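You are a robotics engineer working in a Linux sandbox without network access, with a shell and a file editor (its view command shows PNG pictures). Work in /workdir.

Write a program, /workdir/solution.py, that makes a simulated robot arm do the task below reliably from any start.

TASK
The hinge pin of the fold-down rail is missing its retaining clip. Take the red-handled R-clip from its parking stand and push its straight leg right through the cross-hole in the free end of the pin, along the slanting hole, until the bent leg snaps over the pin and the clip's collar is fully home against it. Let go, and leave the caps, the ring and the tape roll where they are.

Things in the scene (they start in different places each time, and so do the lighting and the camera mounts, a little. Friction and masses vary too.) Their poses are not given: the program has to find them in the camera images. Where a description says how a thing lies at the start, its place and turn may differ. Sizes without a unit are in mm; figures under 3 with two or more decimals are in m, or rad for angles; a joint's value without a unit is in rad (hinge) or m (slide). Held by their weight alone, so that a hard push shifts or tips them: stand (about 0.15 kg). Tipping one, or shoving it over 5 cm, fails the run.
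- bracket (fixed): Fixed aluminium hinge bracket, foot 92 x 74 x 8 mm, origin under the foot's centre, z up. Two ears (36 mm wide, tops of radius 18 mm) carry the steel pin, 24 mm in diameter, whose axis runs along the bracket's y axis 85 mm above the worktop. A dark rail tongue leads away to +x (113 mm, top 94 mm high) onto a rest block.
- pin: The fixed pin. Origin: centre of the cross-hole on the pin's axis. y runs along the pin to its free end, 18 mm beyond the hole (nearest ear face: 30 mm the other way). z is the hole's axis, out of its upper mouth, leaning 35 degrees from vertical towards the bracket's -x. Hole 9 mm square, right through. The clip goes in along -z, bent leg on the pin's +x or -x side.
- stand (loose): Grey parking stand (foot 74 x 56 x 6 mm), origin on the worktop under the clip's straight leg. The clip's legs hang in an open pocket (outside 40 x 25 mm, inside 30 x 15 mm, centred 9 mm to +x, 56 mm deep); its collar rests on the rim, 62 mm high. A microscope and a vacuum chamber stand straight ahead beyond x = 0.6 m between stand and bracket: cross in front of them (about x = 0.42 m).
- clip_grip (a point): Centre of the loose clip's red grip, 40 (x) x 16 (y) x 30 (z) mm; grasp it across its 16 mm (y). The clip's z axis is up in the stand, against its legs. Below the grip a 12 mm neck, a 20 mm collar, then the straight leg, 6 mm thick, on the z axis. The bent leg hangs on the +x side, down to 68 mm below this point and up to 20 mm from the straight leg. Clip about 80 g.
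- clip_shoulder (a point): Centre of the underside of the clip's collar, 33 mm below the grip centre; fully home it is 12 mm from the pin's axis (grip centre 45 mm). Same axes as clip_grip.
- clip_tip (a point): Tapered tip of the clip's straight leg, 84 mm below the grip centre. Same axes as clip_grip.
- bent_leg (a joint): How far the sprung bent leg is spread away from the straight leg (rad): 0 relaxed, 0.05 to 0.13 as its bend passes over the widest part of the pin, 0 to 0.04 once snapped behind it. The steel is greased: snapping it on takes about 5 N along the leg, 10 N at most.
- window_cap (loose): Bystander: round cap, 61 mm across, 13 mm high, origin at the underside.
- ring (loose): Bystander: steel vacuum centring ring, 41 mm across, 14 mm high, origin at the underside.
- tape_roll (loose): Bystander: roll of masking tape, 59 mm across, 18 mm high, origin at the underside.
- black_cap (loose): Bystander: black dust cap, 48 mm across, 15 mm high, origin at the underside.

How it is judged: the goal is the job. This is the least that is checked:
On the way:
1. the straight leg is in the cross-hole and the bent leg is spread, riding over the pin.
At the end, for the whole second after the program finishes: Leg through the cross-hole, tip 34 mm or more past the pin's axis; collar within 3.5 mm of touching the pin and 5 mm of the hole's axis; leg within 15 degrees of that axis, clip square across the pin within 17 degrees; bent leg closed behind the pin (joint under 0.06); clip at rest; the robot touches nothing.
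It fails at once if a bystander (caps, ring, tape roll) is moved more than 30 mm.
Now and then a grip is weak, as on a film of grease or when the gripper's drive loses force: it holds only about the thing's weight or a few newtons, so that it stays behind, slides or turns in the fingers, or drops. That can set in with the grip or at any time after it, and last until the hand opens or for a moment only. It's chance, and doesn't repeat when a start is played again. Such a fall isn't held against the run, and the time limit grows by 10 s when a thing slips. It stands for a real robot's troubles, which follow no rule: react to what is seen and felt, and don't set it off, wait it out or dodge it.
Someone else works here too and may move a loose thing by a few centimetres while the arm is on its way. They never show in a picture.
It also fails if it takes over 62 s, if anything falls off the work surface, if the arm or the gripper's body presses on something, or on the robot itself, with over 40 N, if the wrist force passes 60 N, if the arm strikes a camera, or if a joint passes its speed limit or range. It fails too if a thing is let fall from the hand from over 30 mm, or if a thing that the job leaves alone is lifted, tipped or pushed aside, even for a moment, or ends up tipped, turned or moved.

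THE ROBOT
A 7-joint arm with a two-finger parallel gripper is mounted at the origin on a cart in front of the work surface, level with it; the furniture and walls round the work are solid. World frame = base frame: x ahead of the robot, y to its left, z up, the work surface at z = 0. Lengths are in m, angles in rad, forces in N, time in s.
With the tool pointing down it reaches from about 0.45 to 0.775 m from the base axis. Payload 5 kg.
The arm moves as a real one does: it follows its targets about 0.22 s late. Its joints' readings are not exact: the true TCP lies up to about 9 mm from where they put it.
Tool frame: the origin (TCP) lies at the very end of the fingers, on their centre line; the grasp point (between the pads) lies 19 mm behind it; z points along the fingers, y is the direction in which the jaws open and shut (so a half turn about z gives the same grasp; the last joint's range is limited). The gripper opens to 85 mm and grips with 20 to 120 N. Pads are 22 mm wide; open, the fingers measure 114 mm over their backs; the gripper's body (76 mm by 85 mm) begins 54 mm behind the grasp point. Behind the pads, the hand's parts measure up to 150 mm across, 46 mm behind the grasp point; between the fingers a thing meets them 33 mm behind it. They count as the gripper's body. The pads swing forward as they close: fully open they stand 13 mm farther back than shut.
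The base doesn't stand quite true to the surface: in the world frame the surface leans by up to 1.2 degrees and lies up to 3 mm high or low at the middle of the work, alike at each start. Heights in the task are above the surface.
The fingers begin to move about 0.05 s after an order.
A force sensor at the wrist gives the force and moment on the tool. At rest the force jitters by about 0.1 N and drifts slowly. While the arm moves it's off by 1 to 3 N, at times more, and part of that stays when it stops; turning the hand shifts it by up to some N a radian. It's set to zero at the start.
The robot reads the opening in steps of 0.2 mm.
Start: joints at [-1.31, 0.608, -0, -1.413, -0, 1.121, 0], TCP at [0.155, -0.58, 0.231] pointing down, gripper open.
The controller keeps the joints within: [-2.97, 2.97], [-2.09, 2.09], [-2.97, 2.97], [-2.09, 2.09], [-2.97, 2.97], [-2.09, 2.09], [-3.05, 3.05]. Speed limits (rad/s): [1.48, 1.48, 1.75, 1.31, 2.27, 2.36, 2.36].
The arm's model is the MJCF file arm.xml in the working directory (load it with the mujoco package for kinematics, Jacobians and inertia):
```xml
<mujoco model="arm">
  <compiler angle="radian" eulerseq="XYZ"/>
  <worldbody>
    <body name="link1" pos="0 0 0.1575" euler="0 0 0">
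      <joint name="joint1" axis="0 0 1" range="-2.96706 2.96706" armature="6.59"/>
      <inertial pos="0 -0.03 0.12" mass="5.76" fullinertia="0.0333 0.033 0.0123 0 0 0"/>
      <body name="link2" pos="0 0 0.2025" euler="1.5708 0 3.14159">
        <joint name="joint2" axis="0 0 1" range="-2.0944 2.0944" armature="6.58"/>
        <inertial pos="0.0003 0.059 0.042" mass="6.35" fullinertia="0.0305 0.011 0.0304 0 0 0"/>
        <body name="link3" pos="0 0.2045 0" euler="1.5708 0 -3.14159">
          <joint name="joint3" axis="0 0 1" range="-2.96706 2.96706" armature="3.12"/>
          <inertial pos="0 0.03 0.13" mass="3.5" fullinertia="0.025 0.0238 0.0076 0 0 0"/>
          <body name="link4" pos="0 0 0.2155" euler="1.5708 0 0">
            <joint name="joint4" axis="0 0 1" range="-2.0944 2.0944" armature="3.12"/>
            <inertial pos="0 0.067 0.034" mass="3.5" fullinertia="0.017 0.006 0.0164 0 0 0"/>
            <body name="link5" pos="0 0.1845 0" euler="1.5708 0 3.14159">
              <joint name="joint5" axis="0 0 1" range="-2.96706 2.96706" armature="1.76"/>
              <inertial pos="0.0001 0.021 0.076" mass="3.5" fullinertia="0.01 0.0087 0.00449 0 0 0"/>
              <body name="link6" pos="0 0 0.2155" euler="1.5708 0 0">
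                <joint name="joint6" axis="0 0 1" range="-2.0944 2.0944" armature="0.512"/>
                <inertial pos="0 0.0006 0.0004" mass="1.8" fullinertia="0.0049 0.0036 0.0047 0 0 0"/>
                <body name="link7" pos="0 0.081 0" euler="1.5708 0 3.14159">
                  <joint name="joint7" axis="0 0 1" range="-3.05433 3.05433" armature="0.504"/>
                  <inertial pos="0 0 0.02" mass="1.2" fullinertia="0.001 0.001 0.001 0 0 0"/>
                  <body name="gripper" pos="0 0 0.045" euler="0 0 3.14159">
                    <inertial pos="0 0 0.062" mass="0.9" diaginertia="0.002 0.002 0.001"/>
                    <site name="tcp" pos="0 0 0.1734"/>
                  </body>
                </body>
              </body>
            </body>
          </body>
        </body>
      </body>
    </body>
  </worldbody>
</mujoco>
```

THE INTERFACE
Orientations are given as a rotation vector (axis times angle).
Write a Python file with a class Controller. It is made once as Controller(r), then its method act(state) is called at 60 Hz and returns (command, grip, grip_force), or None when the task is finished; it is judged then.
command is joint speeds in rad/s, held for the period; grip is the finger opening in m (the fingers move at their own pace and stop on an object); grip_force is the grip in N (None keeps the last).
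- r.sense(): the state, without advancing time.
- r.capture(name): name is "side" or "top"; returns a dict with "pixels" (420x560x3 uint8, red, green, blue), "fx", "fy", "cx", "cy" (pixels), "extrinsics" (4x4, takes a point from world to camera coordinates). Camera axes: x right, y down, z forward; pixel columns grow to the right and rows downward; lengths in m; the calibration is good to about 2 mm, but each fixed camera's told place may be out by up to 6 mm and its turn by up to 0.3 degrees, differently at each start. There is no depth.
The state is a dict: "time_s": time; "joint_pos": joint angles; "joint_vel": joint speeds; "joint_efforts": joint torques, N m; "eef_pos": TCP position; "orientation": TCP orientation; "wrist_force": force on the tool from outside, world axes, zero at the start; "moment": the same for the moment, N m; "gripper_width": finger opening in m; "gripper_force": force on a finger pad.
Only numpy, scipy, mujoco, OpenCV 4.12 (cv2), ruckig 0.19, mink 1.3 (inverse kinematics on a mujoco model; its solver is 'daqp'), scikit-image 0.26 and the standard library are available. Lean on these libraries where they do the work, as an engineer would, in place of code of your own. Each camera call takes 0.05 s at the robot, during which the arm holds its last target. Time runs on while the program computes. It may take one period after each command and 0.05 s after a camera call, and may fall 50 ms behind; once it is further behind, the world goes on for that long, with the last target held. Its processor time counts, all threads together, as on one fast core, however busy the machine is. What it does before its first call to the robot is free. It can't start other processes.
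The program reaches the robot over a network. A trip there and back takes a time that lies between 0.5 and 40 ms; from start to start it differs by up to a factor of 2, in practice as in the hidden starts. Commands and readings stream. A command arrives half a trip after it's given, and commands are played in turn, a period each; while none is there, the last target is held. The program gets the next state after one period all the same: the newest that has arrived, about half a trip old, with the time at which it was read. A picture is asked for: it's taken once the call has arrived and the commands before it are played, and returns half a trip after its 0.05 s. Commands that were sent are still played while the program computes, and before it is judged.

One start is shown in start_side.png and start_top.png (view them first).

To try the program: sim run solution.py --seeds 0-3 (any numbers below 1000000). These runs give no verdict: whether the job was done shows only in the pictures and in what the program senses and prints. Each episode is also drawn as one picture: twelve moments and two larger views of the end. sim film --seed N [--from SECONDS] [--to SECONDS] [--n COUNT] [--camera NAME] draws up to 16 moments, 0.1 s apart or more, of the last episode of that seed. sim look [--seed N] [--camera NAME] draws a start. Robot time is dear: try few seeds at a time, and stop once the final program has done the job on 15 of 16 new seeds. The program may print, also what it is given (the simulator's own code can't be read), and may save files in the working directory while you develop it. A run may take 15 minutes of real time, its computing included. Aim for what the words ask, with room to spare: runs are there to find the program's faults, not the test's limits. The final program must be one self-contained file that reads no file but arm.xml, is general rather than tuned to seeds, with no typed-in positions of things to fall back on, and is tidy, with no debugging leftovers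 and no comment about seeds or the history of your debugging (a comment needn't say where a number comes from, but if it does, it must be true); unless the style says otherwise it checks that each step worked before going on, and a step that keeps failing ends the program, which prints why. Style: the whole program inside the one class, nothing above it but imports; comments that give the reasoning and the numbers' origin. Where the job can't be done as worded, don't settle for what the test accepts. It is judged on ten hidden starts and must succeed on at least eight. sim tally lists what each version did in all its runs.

View /workdir/start_side.png

View /workdir/start_top.png

```bash
cd /workdir; ls -la; sim --help; sim run --help; sim look --help; sim film --help; nproc; python -V
```

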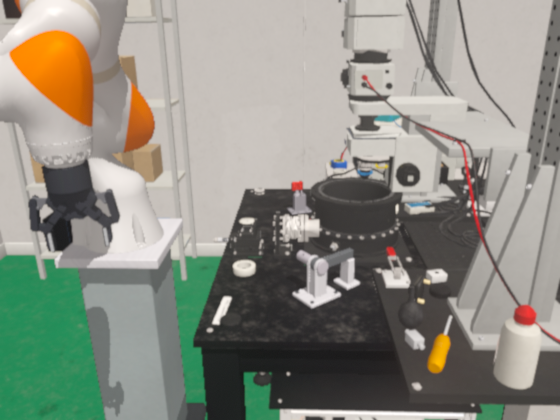

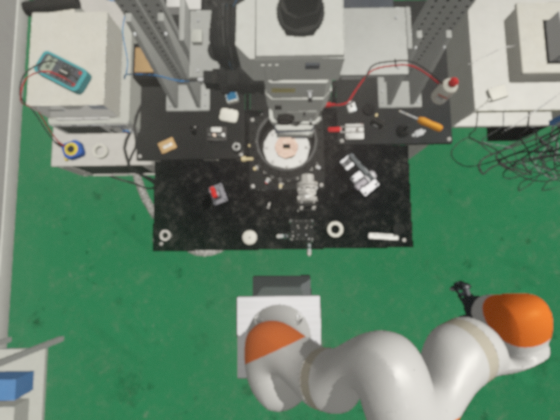

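```text
total 560
drwxr-xr-x  3 agent agent   4096 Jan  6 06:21 .
drwxr-xr-x 23 root  root    4096 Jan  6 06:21 ..
-rw-r--r--  1 agent agent   2247 Jan  1  1970 arm.xml
drwxr-xr-x  2 agent agent   4096 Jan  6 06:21 pics
-rw-r--r--  1 agent agent 255820 Jan  1  1970 start_side.png
-rw-r--r--  1 agent agent 295310 Jan  1  1970 start_top.png
usage: sim [-h] {run,look,film,tally} ...

positional arguments:
  {run,look,film,tally}

options:
  -h, --help            show this help message and exit
usage: sim run [-h] [--seeds SEEDS] [--film] program

positional arguments:
  program

options:
  -h, --help     show this help message and exit
  --seeds SEEDS
  --film
usage: sim look [-h] [--seed SEED] [--camera CAMERA]

options:
  -h, --help       show this help message and exit
  --seed SEED
  --camera CAMERA
usage: sim film [-h] [--seed SEED] [--from START] [--to STOP] [--n N]
                [--camera CAMERA]

options:
  -h, --help       show this help message and exit
  --seed SEED
  --from START
  --to STOP
  --n N
  --camera CAMERA
4
Python 3.13.15
```

```bash
cd /workdir; ls pics; for s in 0 1; do sim look --seed $s; done; sim look --seed 0 --camera foo; sim tally; ls pics; pip list 2>/dev/null
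```

```text
picture: /workdir/pics/look_1.png
picture: /workdir/pics/look_2.png
no runs yet
look_1.png
look_2.png
refused: cameras: side, top
```

```bash
cd /workdir; mkdir -p d; cat > cap.py <<'E'
import numpy as np, pickle, time, os
class Controller:
    def __init__(s,r):
        s.r=r
    def act(s,st):
        out={}
        for n in ('side','top'):
            out[n]=[s.r.capture(n) for _ in range(3)]
        out['st']=st
        k=len([f for f in os.listdir('d') if f.startswith('cap')])
        pickle.dump(out,open('d/cap%d.pkl'%k,'wb'))
        for n in ('side','top'):
            c=out[n][0]; print(n,c['fx'],c['fy'],c['cx'],c['cy'],np.round(np.linalg.inv(c['extrinsics']),4))
        print(st)
        return None
E
sim run cap.py --seeds 0-1; ls d pics
```

View /workdir/pics/look_1.png

```text
seed 0: ran (1.71 s)
  peaks (forces smoothed over 0.04 s; joint_speed as a share of its limit): {'wrist_N': 0.04, 'joint_speed': 0.0}
  printed:
    side 474.7071661436611 474.7071661436611 278.5981068049778 211.14880967280217 [[ 0.9987 -0.0137 -0.0484  0.534 ]
     [ 0.0397 -0.3751  0.9261 -1.3353]
     [-0.0308 -0.9269 -0.3741  0.6153]
     [ 0.      0.      0.      1.    ]]
    top 358.90283108273366 358.90283108273366 286.0707229640063 210.98846114661774 [[ 0.0027 -0.9939  0.11    0.3401]
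     [-0.9998 -0.0049 -0.0193  0.0236]
     [ 0.0198 -0.1099 -0.9937  1.3888]
     [ 0.      0.      0.      1.    ]]
    {'time_s': 0.0, 'joint_pos': array([-1.31001155e+00,  6.07793674e-01,  2.22802532e-05, -1.41319517e+00,
           -8.49924890e-08,  1.12056951e+00,  2.19421539e-05]), 'joint_vel': array([-0.00304482, -0.00134457, -0.00222329, -0.00068013,  0.00141428,
            0.00394412,  0.0005249 ]), 'joint_efforts': array([ 7.68490500e-01, -5.88652323e+01, -1.13181634e-01,  2.35040716e+01,
           -5.84989477e-01,  7.72419226e-02,  4.62306293e-03]), 'eef_pos': array([ 0.15471544, -0.57970934,  0.23132663]), 'orientation': array([ 2.49141042e+00, -1.91374247e+00,  5.48320438e-05]), 'wrist_force': array([0., 0., 0.]), 'moment': array([-0.00202214, -0.001308  , -0.00304162]), 'gripper_force': 0.0, 'gripper_width': 0.08531000000000001}
seed 1: ran (1.7 s)
  peaks (forces smoothed over 0.04 s; joint_speed as a share of its limit): {'wrist_N': 0.04, 'joint_speed': 0.0}
  printed:
    side 474.7071661436611 474.7071661436611 278.5981068049778 211.14880967280217 [[ 0.9982  0.0038 -0.0595  0.5518]
     [ 0.056  -0.4032  0.9134 -1.3299]
     [-0.0205 -0.9151 -0.4027  0.6382]
     [ 0.      0.      0.      1.    ]]
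    top 358.90283108273366 358.90283108273366 286.0707229640063 210.98846114661774 [[-0.0191 -0.9962  0.0855  0.3398]
     [-0.9996  0.0171 -0.0244  0.0128]
     [ 0.0228 -0.086  -0.996   1.3845]
     [ 0.      0.      0.      1.    ]]
    {'time_s': 0.0, 'joint_pos': array([-1.30999746e+00,  6.07806583e-01,  2.63627107e-06, -1.41320919e+00,
            3.89408961e-06,  1.12060677e+00, -5.89957530e-06]), 'joint_vel': array([-0.00260979, -0.00023974,  0.00345258,  0.00189351,  0.00178772,
            0.00168595,  0.00137721]), 'joint_efforts': array([ 7.69167956e-01, -5.88601913e+01, -1.10758280e-01,  2.35100723e+01,
           -5.80499090e-01,  7.91779889e-02,  4.54413568e-03]), 'eef_pos': array([ 0.15470889, -0.57969096,  0.23131384]), 'orientation': array([-2.49142448e+00,  1.91370560e+00,  3.24336328e-05]), 'wrist_force': array([0., 0., 0.]), 'moment': array([ 0.0030015 , -0.0068673 ,  0.00203176]), 'gripper_force': 0.0, 'gripper_width': 0.08531000000000001}
2 run
d:
cap0.pkl
cap1.pkl

pics:
look_1.png
look_2.png
```

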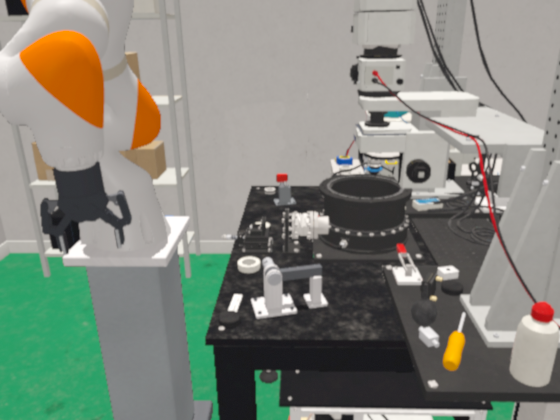

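```bash
cd /workdir; sim run cap.py --seeds 2-11 | grep -c ran; cat > crop.py <<'E'
import pickle,cv2,numpy as np,sys
def proj(c,P):
    p=(c['extrinsics']@np.r_[P,1])[:3]; return np.array([c['fx']*p[0]/p[2]+c['cx'],c['fy']*p[1]/p[2]+c['cy']])
def crop(c,P,h,z):
    u=proj(c,P).astype(int); im=c['pixels'][u[1]-h:u[1]+h,u[0]-h:u[0]+h]
    return cv2.resize(im,(z,z),interpolation=cv2.INTER_CUBIC)
if __name__=='__main__':
  for j in range(3):
    rows=[]
    for k in range(4*j,4*j+4):
        d=pickle.load(open(f'd/cap{k}.pkl','rb'))
        rows.append(np.hstack([crop(d['side'][0],[.56,-.29,.05],55,400),crop(d['top'][0],[.56,-.29,.05],40,400),crop(d['side'][0],[.54,.27,.05],35,400),crop(d['top'][0],[.54,.27,.05],35,400)]))
    cv2.imwrite(f'pics/c{j}.png',np.vstack(rows)[...,::-1])
E
python crop.py
```

View /workdir/pics/c0.png

View /workdir/pics/c1.png

View /workdir/pics/c2.png

```text
10
```

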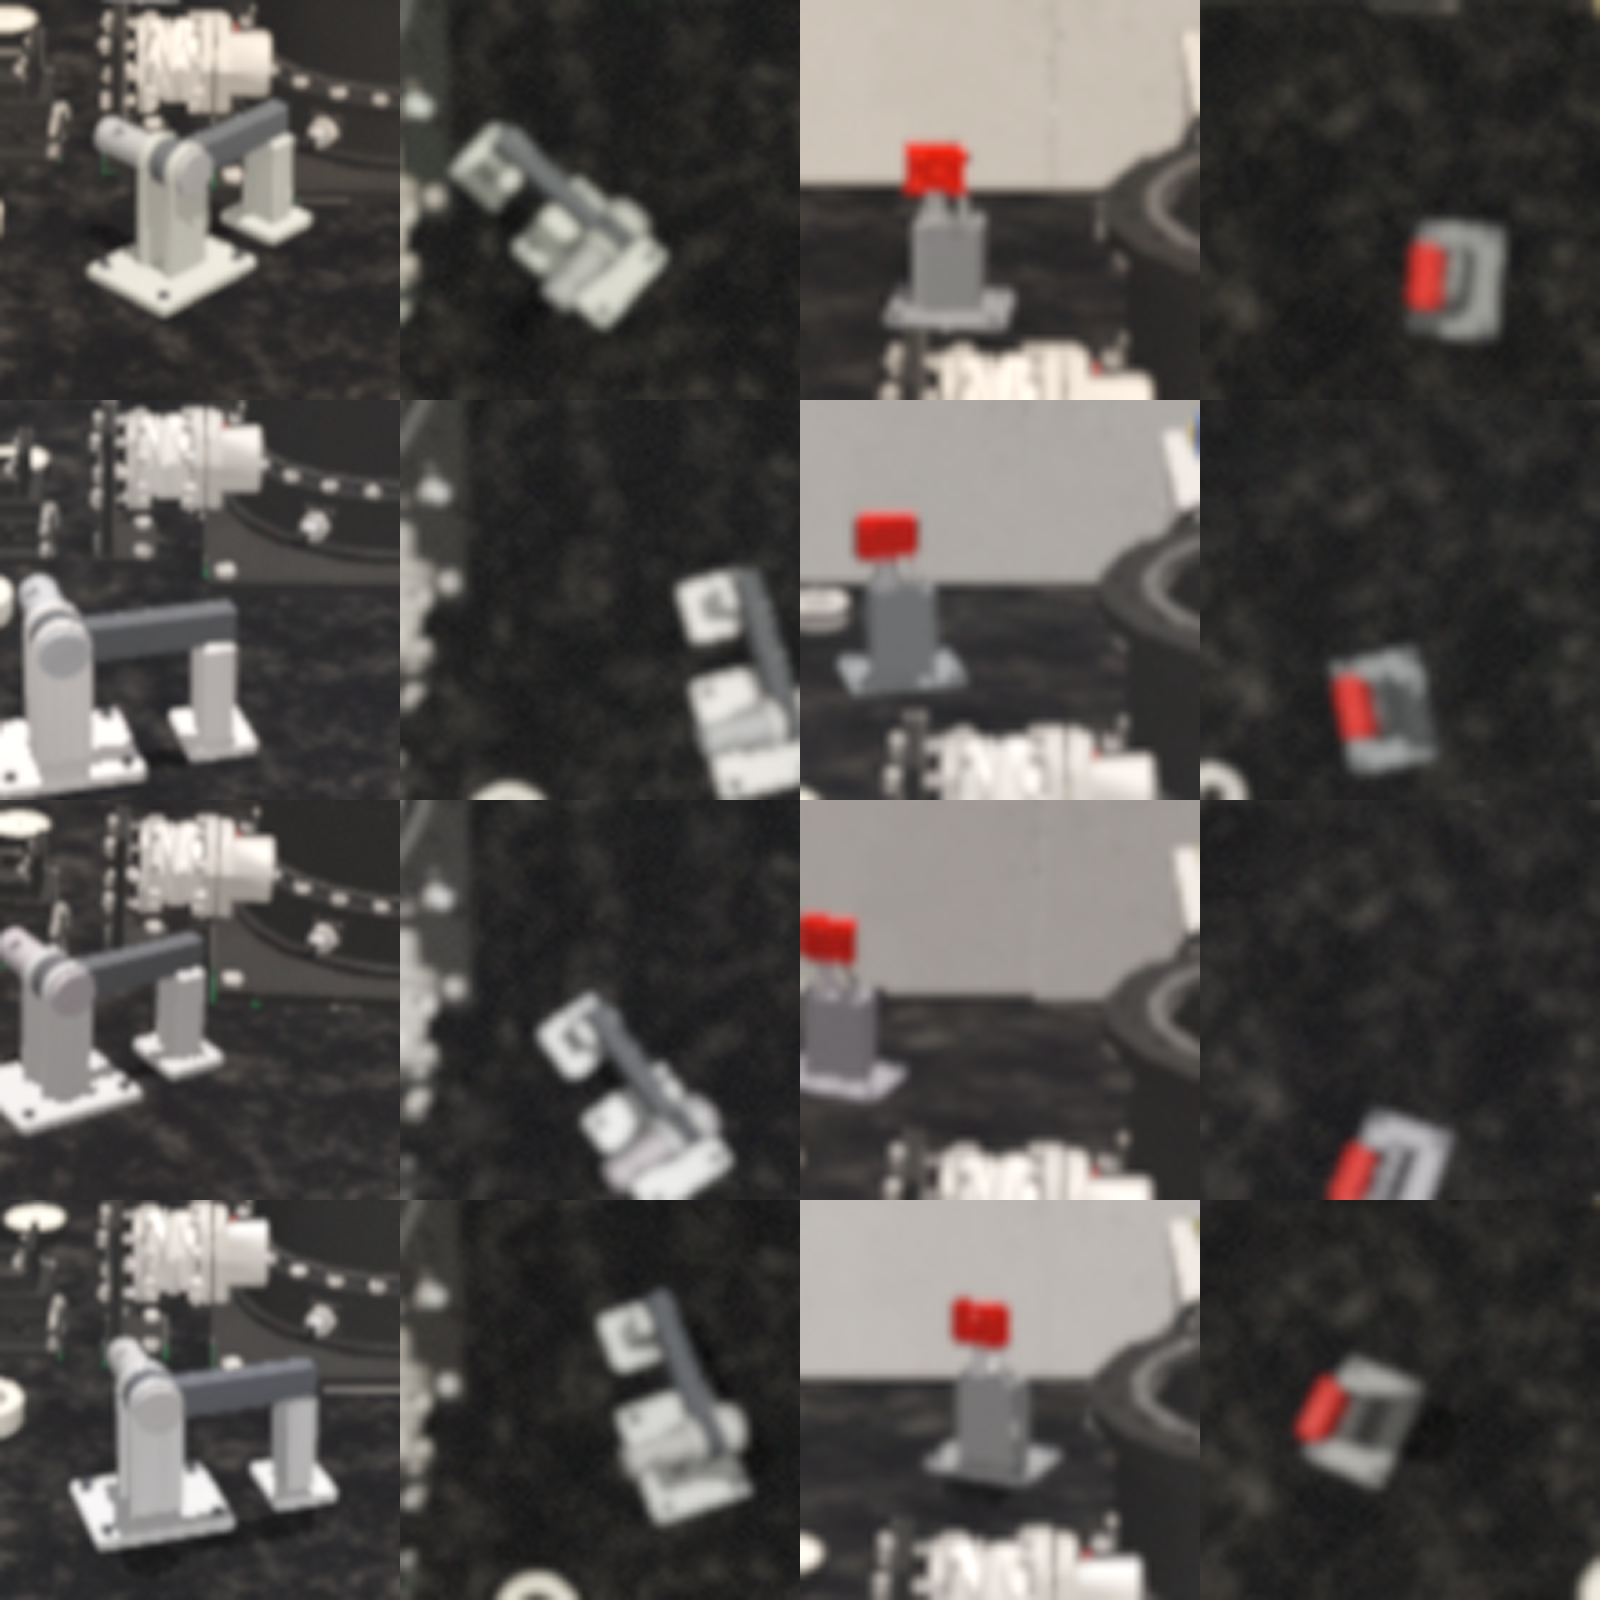

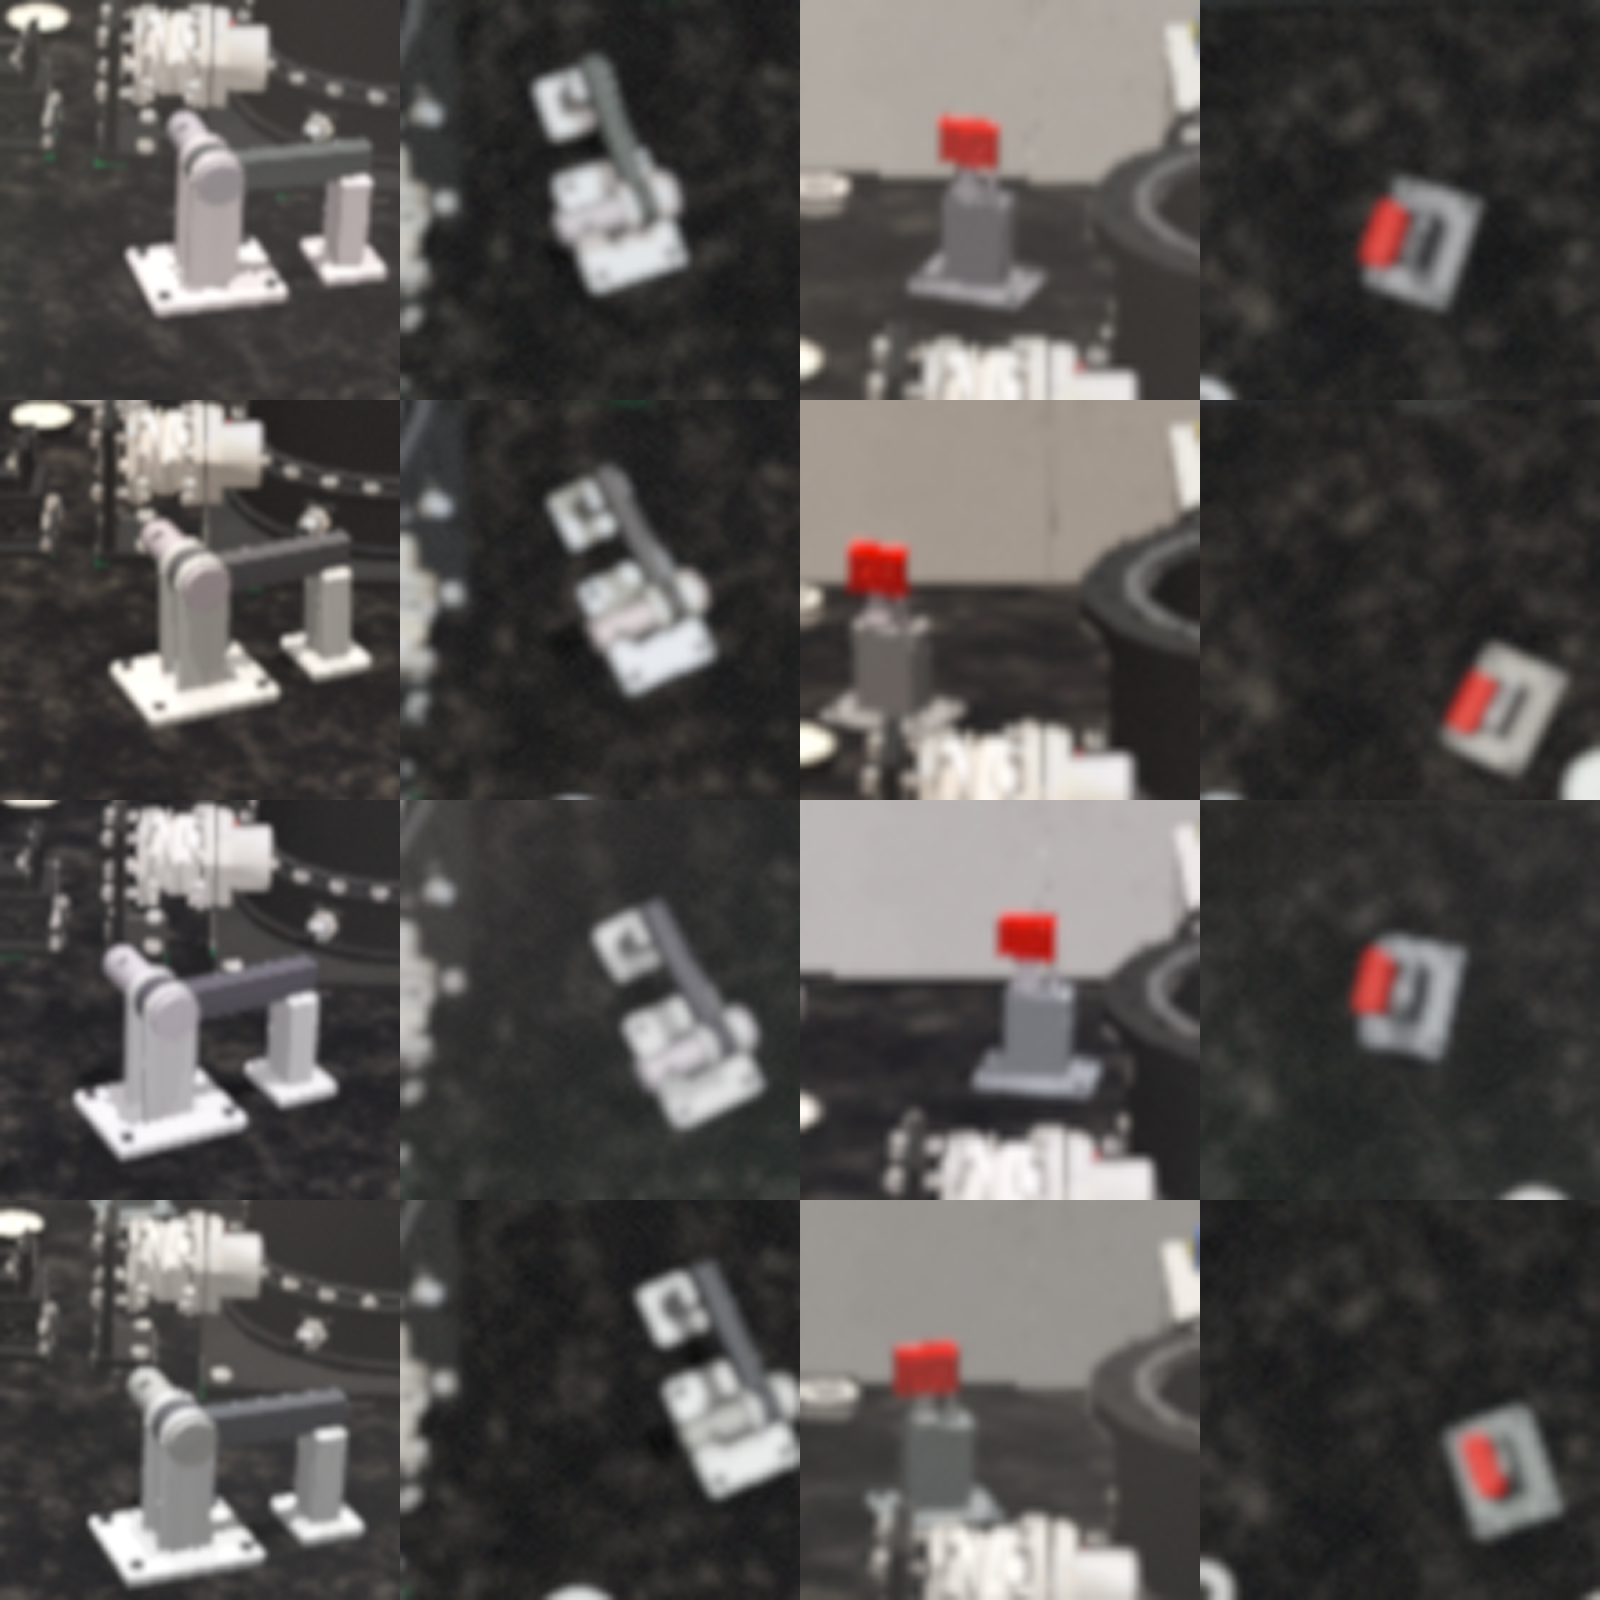

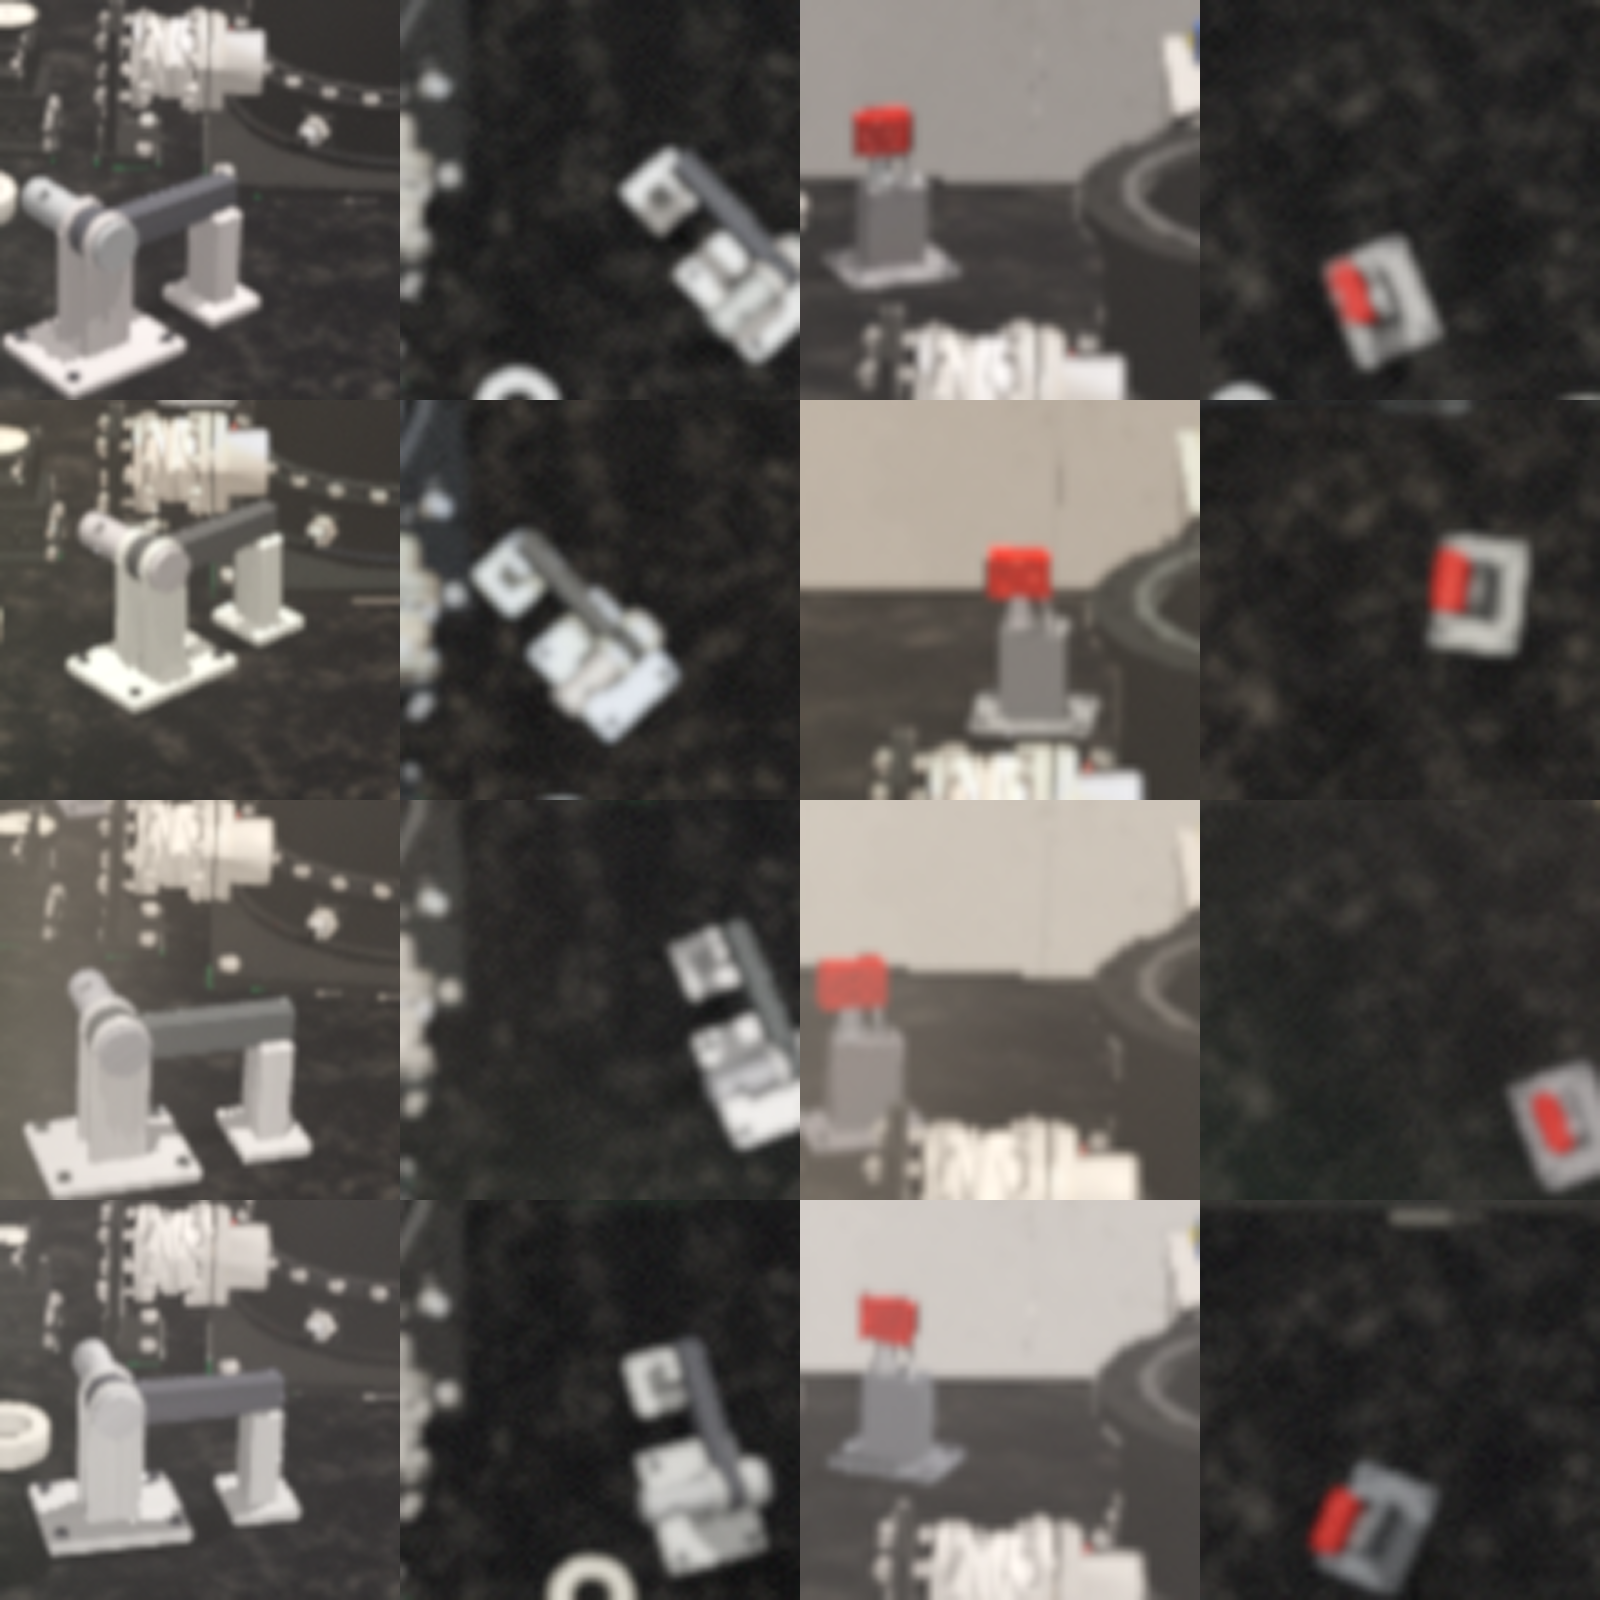

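```bash
cd /workdir; python -c "
import mujoco,scipy;print(mujoco.__version__,scipy.__version__);print(mujoco.mj_multiRay.__doc__)
import matplotlib" ; cat > z.py <<'E'
from crop import *
t=[]
for k,P in ((8,[.51,-.32,.05]),(1,[.5,-.35,.05]),(0,[.55,-.28,.05]),(11,[.52,-.34,.05])):
    d=pickle.load(open(f'd/cap{k}.pkl','rb'))
    c=dict(d['side'][0]); c['pixels']=np.mean([x['pixels'] for x in d['side']],0).astype(np.uint8)
    t.append(crop(c,P,42,756))
cv2.imwrite('pics/z.png',np.vstack([np.hstack(t[:2]),np.hstack(t[2:])])[...,::-1])
E
python z.py
```

View /workdir/pics/z.png

```text
3.10.0 1.16.1
mj_multiRay(m: mujoco._structs.MjModel, d: mujoco._structs.MjData, pnt: typing.Annotated[numpy.typing.NDArray[numpy.float64], "[3, 1]"], vec: typing.Annotated[numpy.typing.NDArray[numpy.float64], "[m, 1]"], geomgroup: typing.Annotated[numpy.typing.NDArray[numpy.uint8], "[6, 1]"] | None, flg_static: bool, bodyexclude: typing.SupportsInt | typing.SupportsIndex, geomid: typing.Annotated[numpy.typing.NDArray[numpy.int32], "[m, 1]", "flags.writeable"], dist: typing.Annotated[numpy.typing.NDArray[numpy.float64], "[m, 1]", "flags.writeable"], normal: typing.Annotated[numpy.typing.NDArray[numpy.float64], "[m, 1]", "flags.writeable"] | None, nray: typing.SupportsInt | typing.SupportsIndex, cutoff: typing.SupportsFloat | typing.SupportsIndex) -> None

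Intersect multiple rays emanating from a single point, compute normals if given. Similar semantics to mj_ray, but vec, normal and dist are arrays. Geoms further than cutoff are ignored.

Traceback (most recent call last):
  File "<string>", line 3, in <module>
    import matplotlib
ModuleNotFoundError: No module named 'matplotlib'
```

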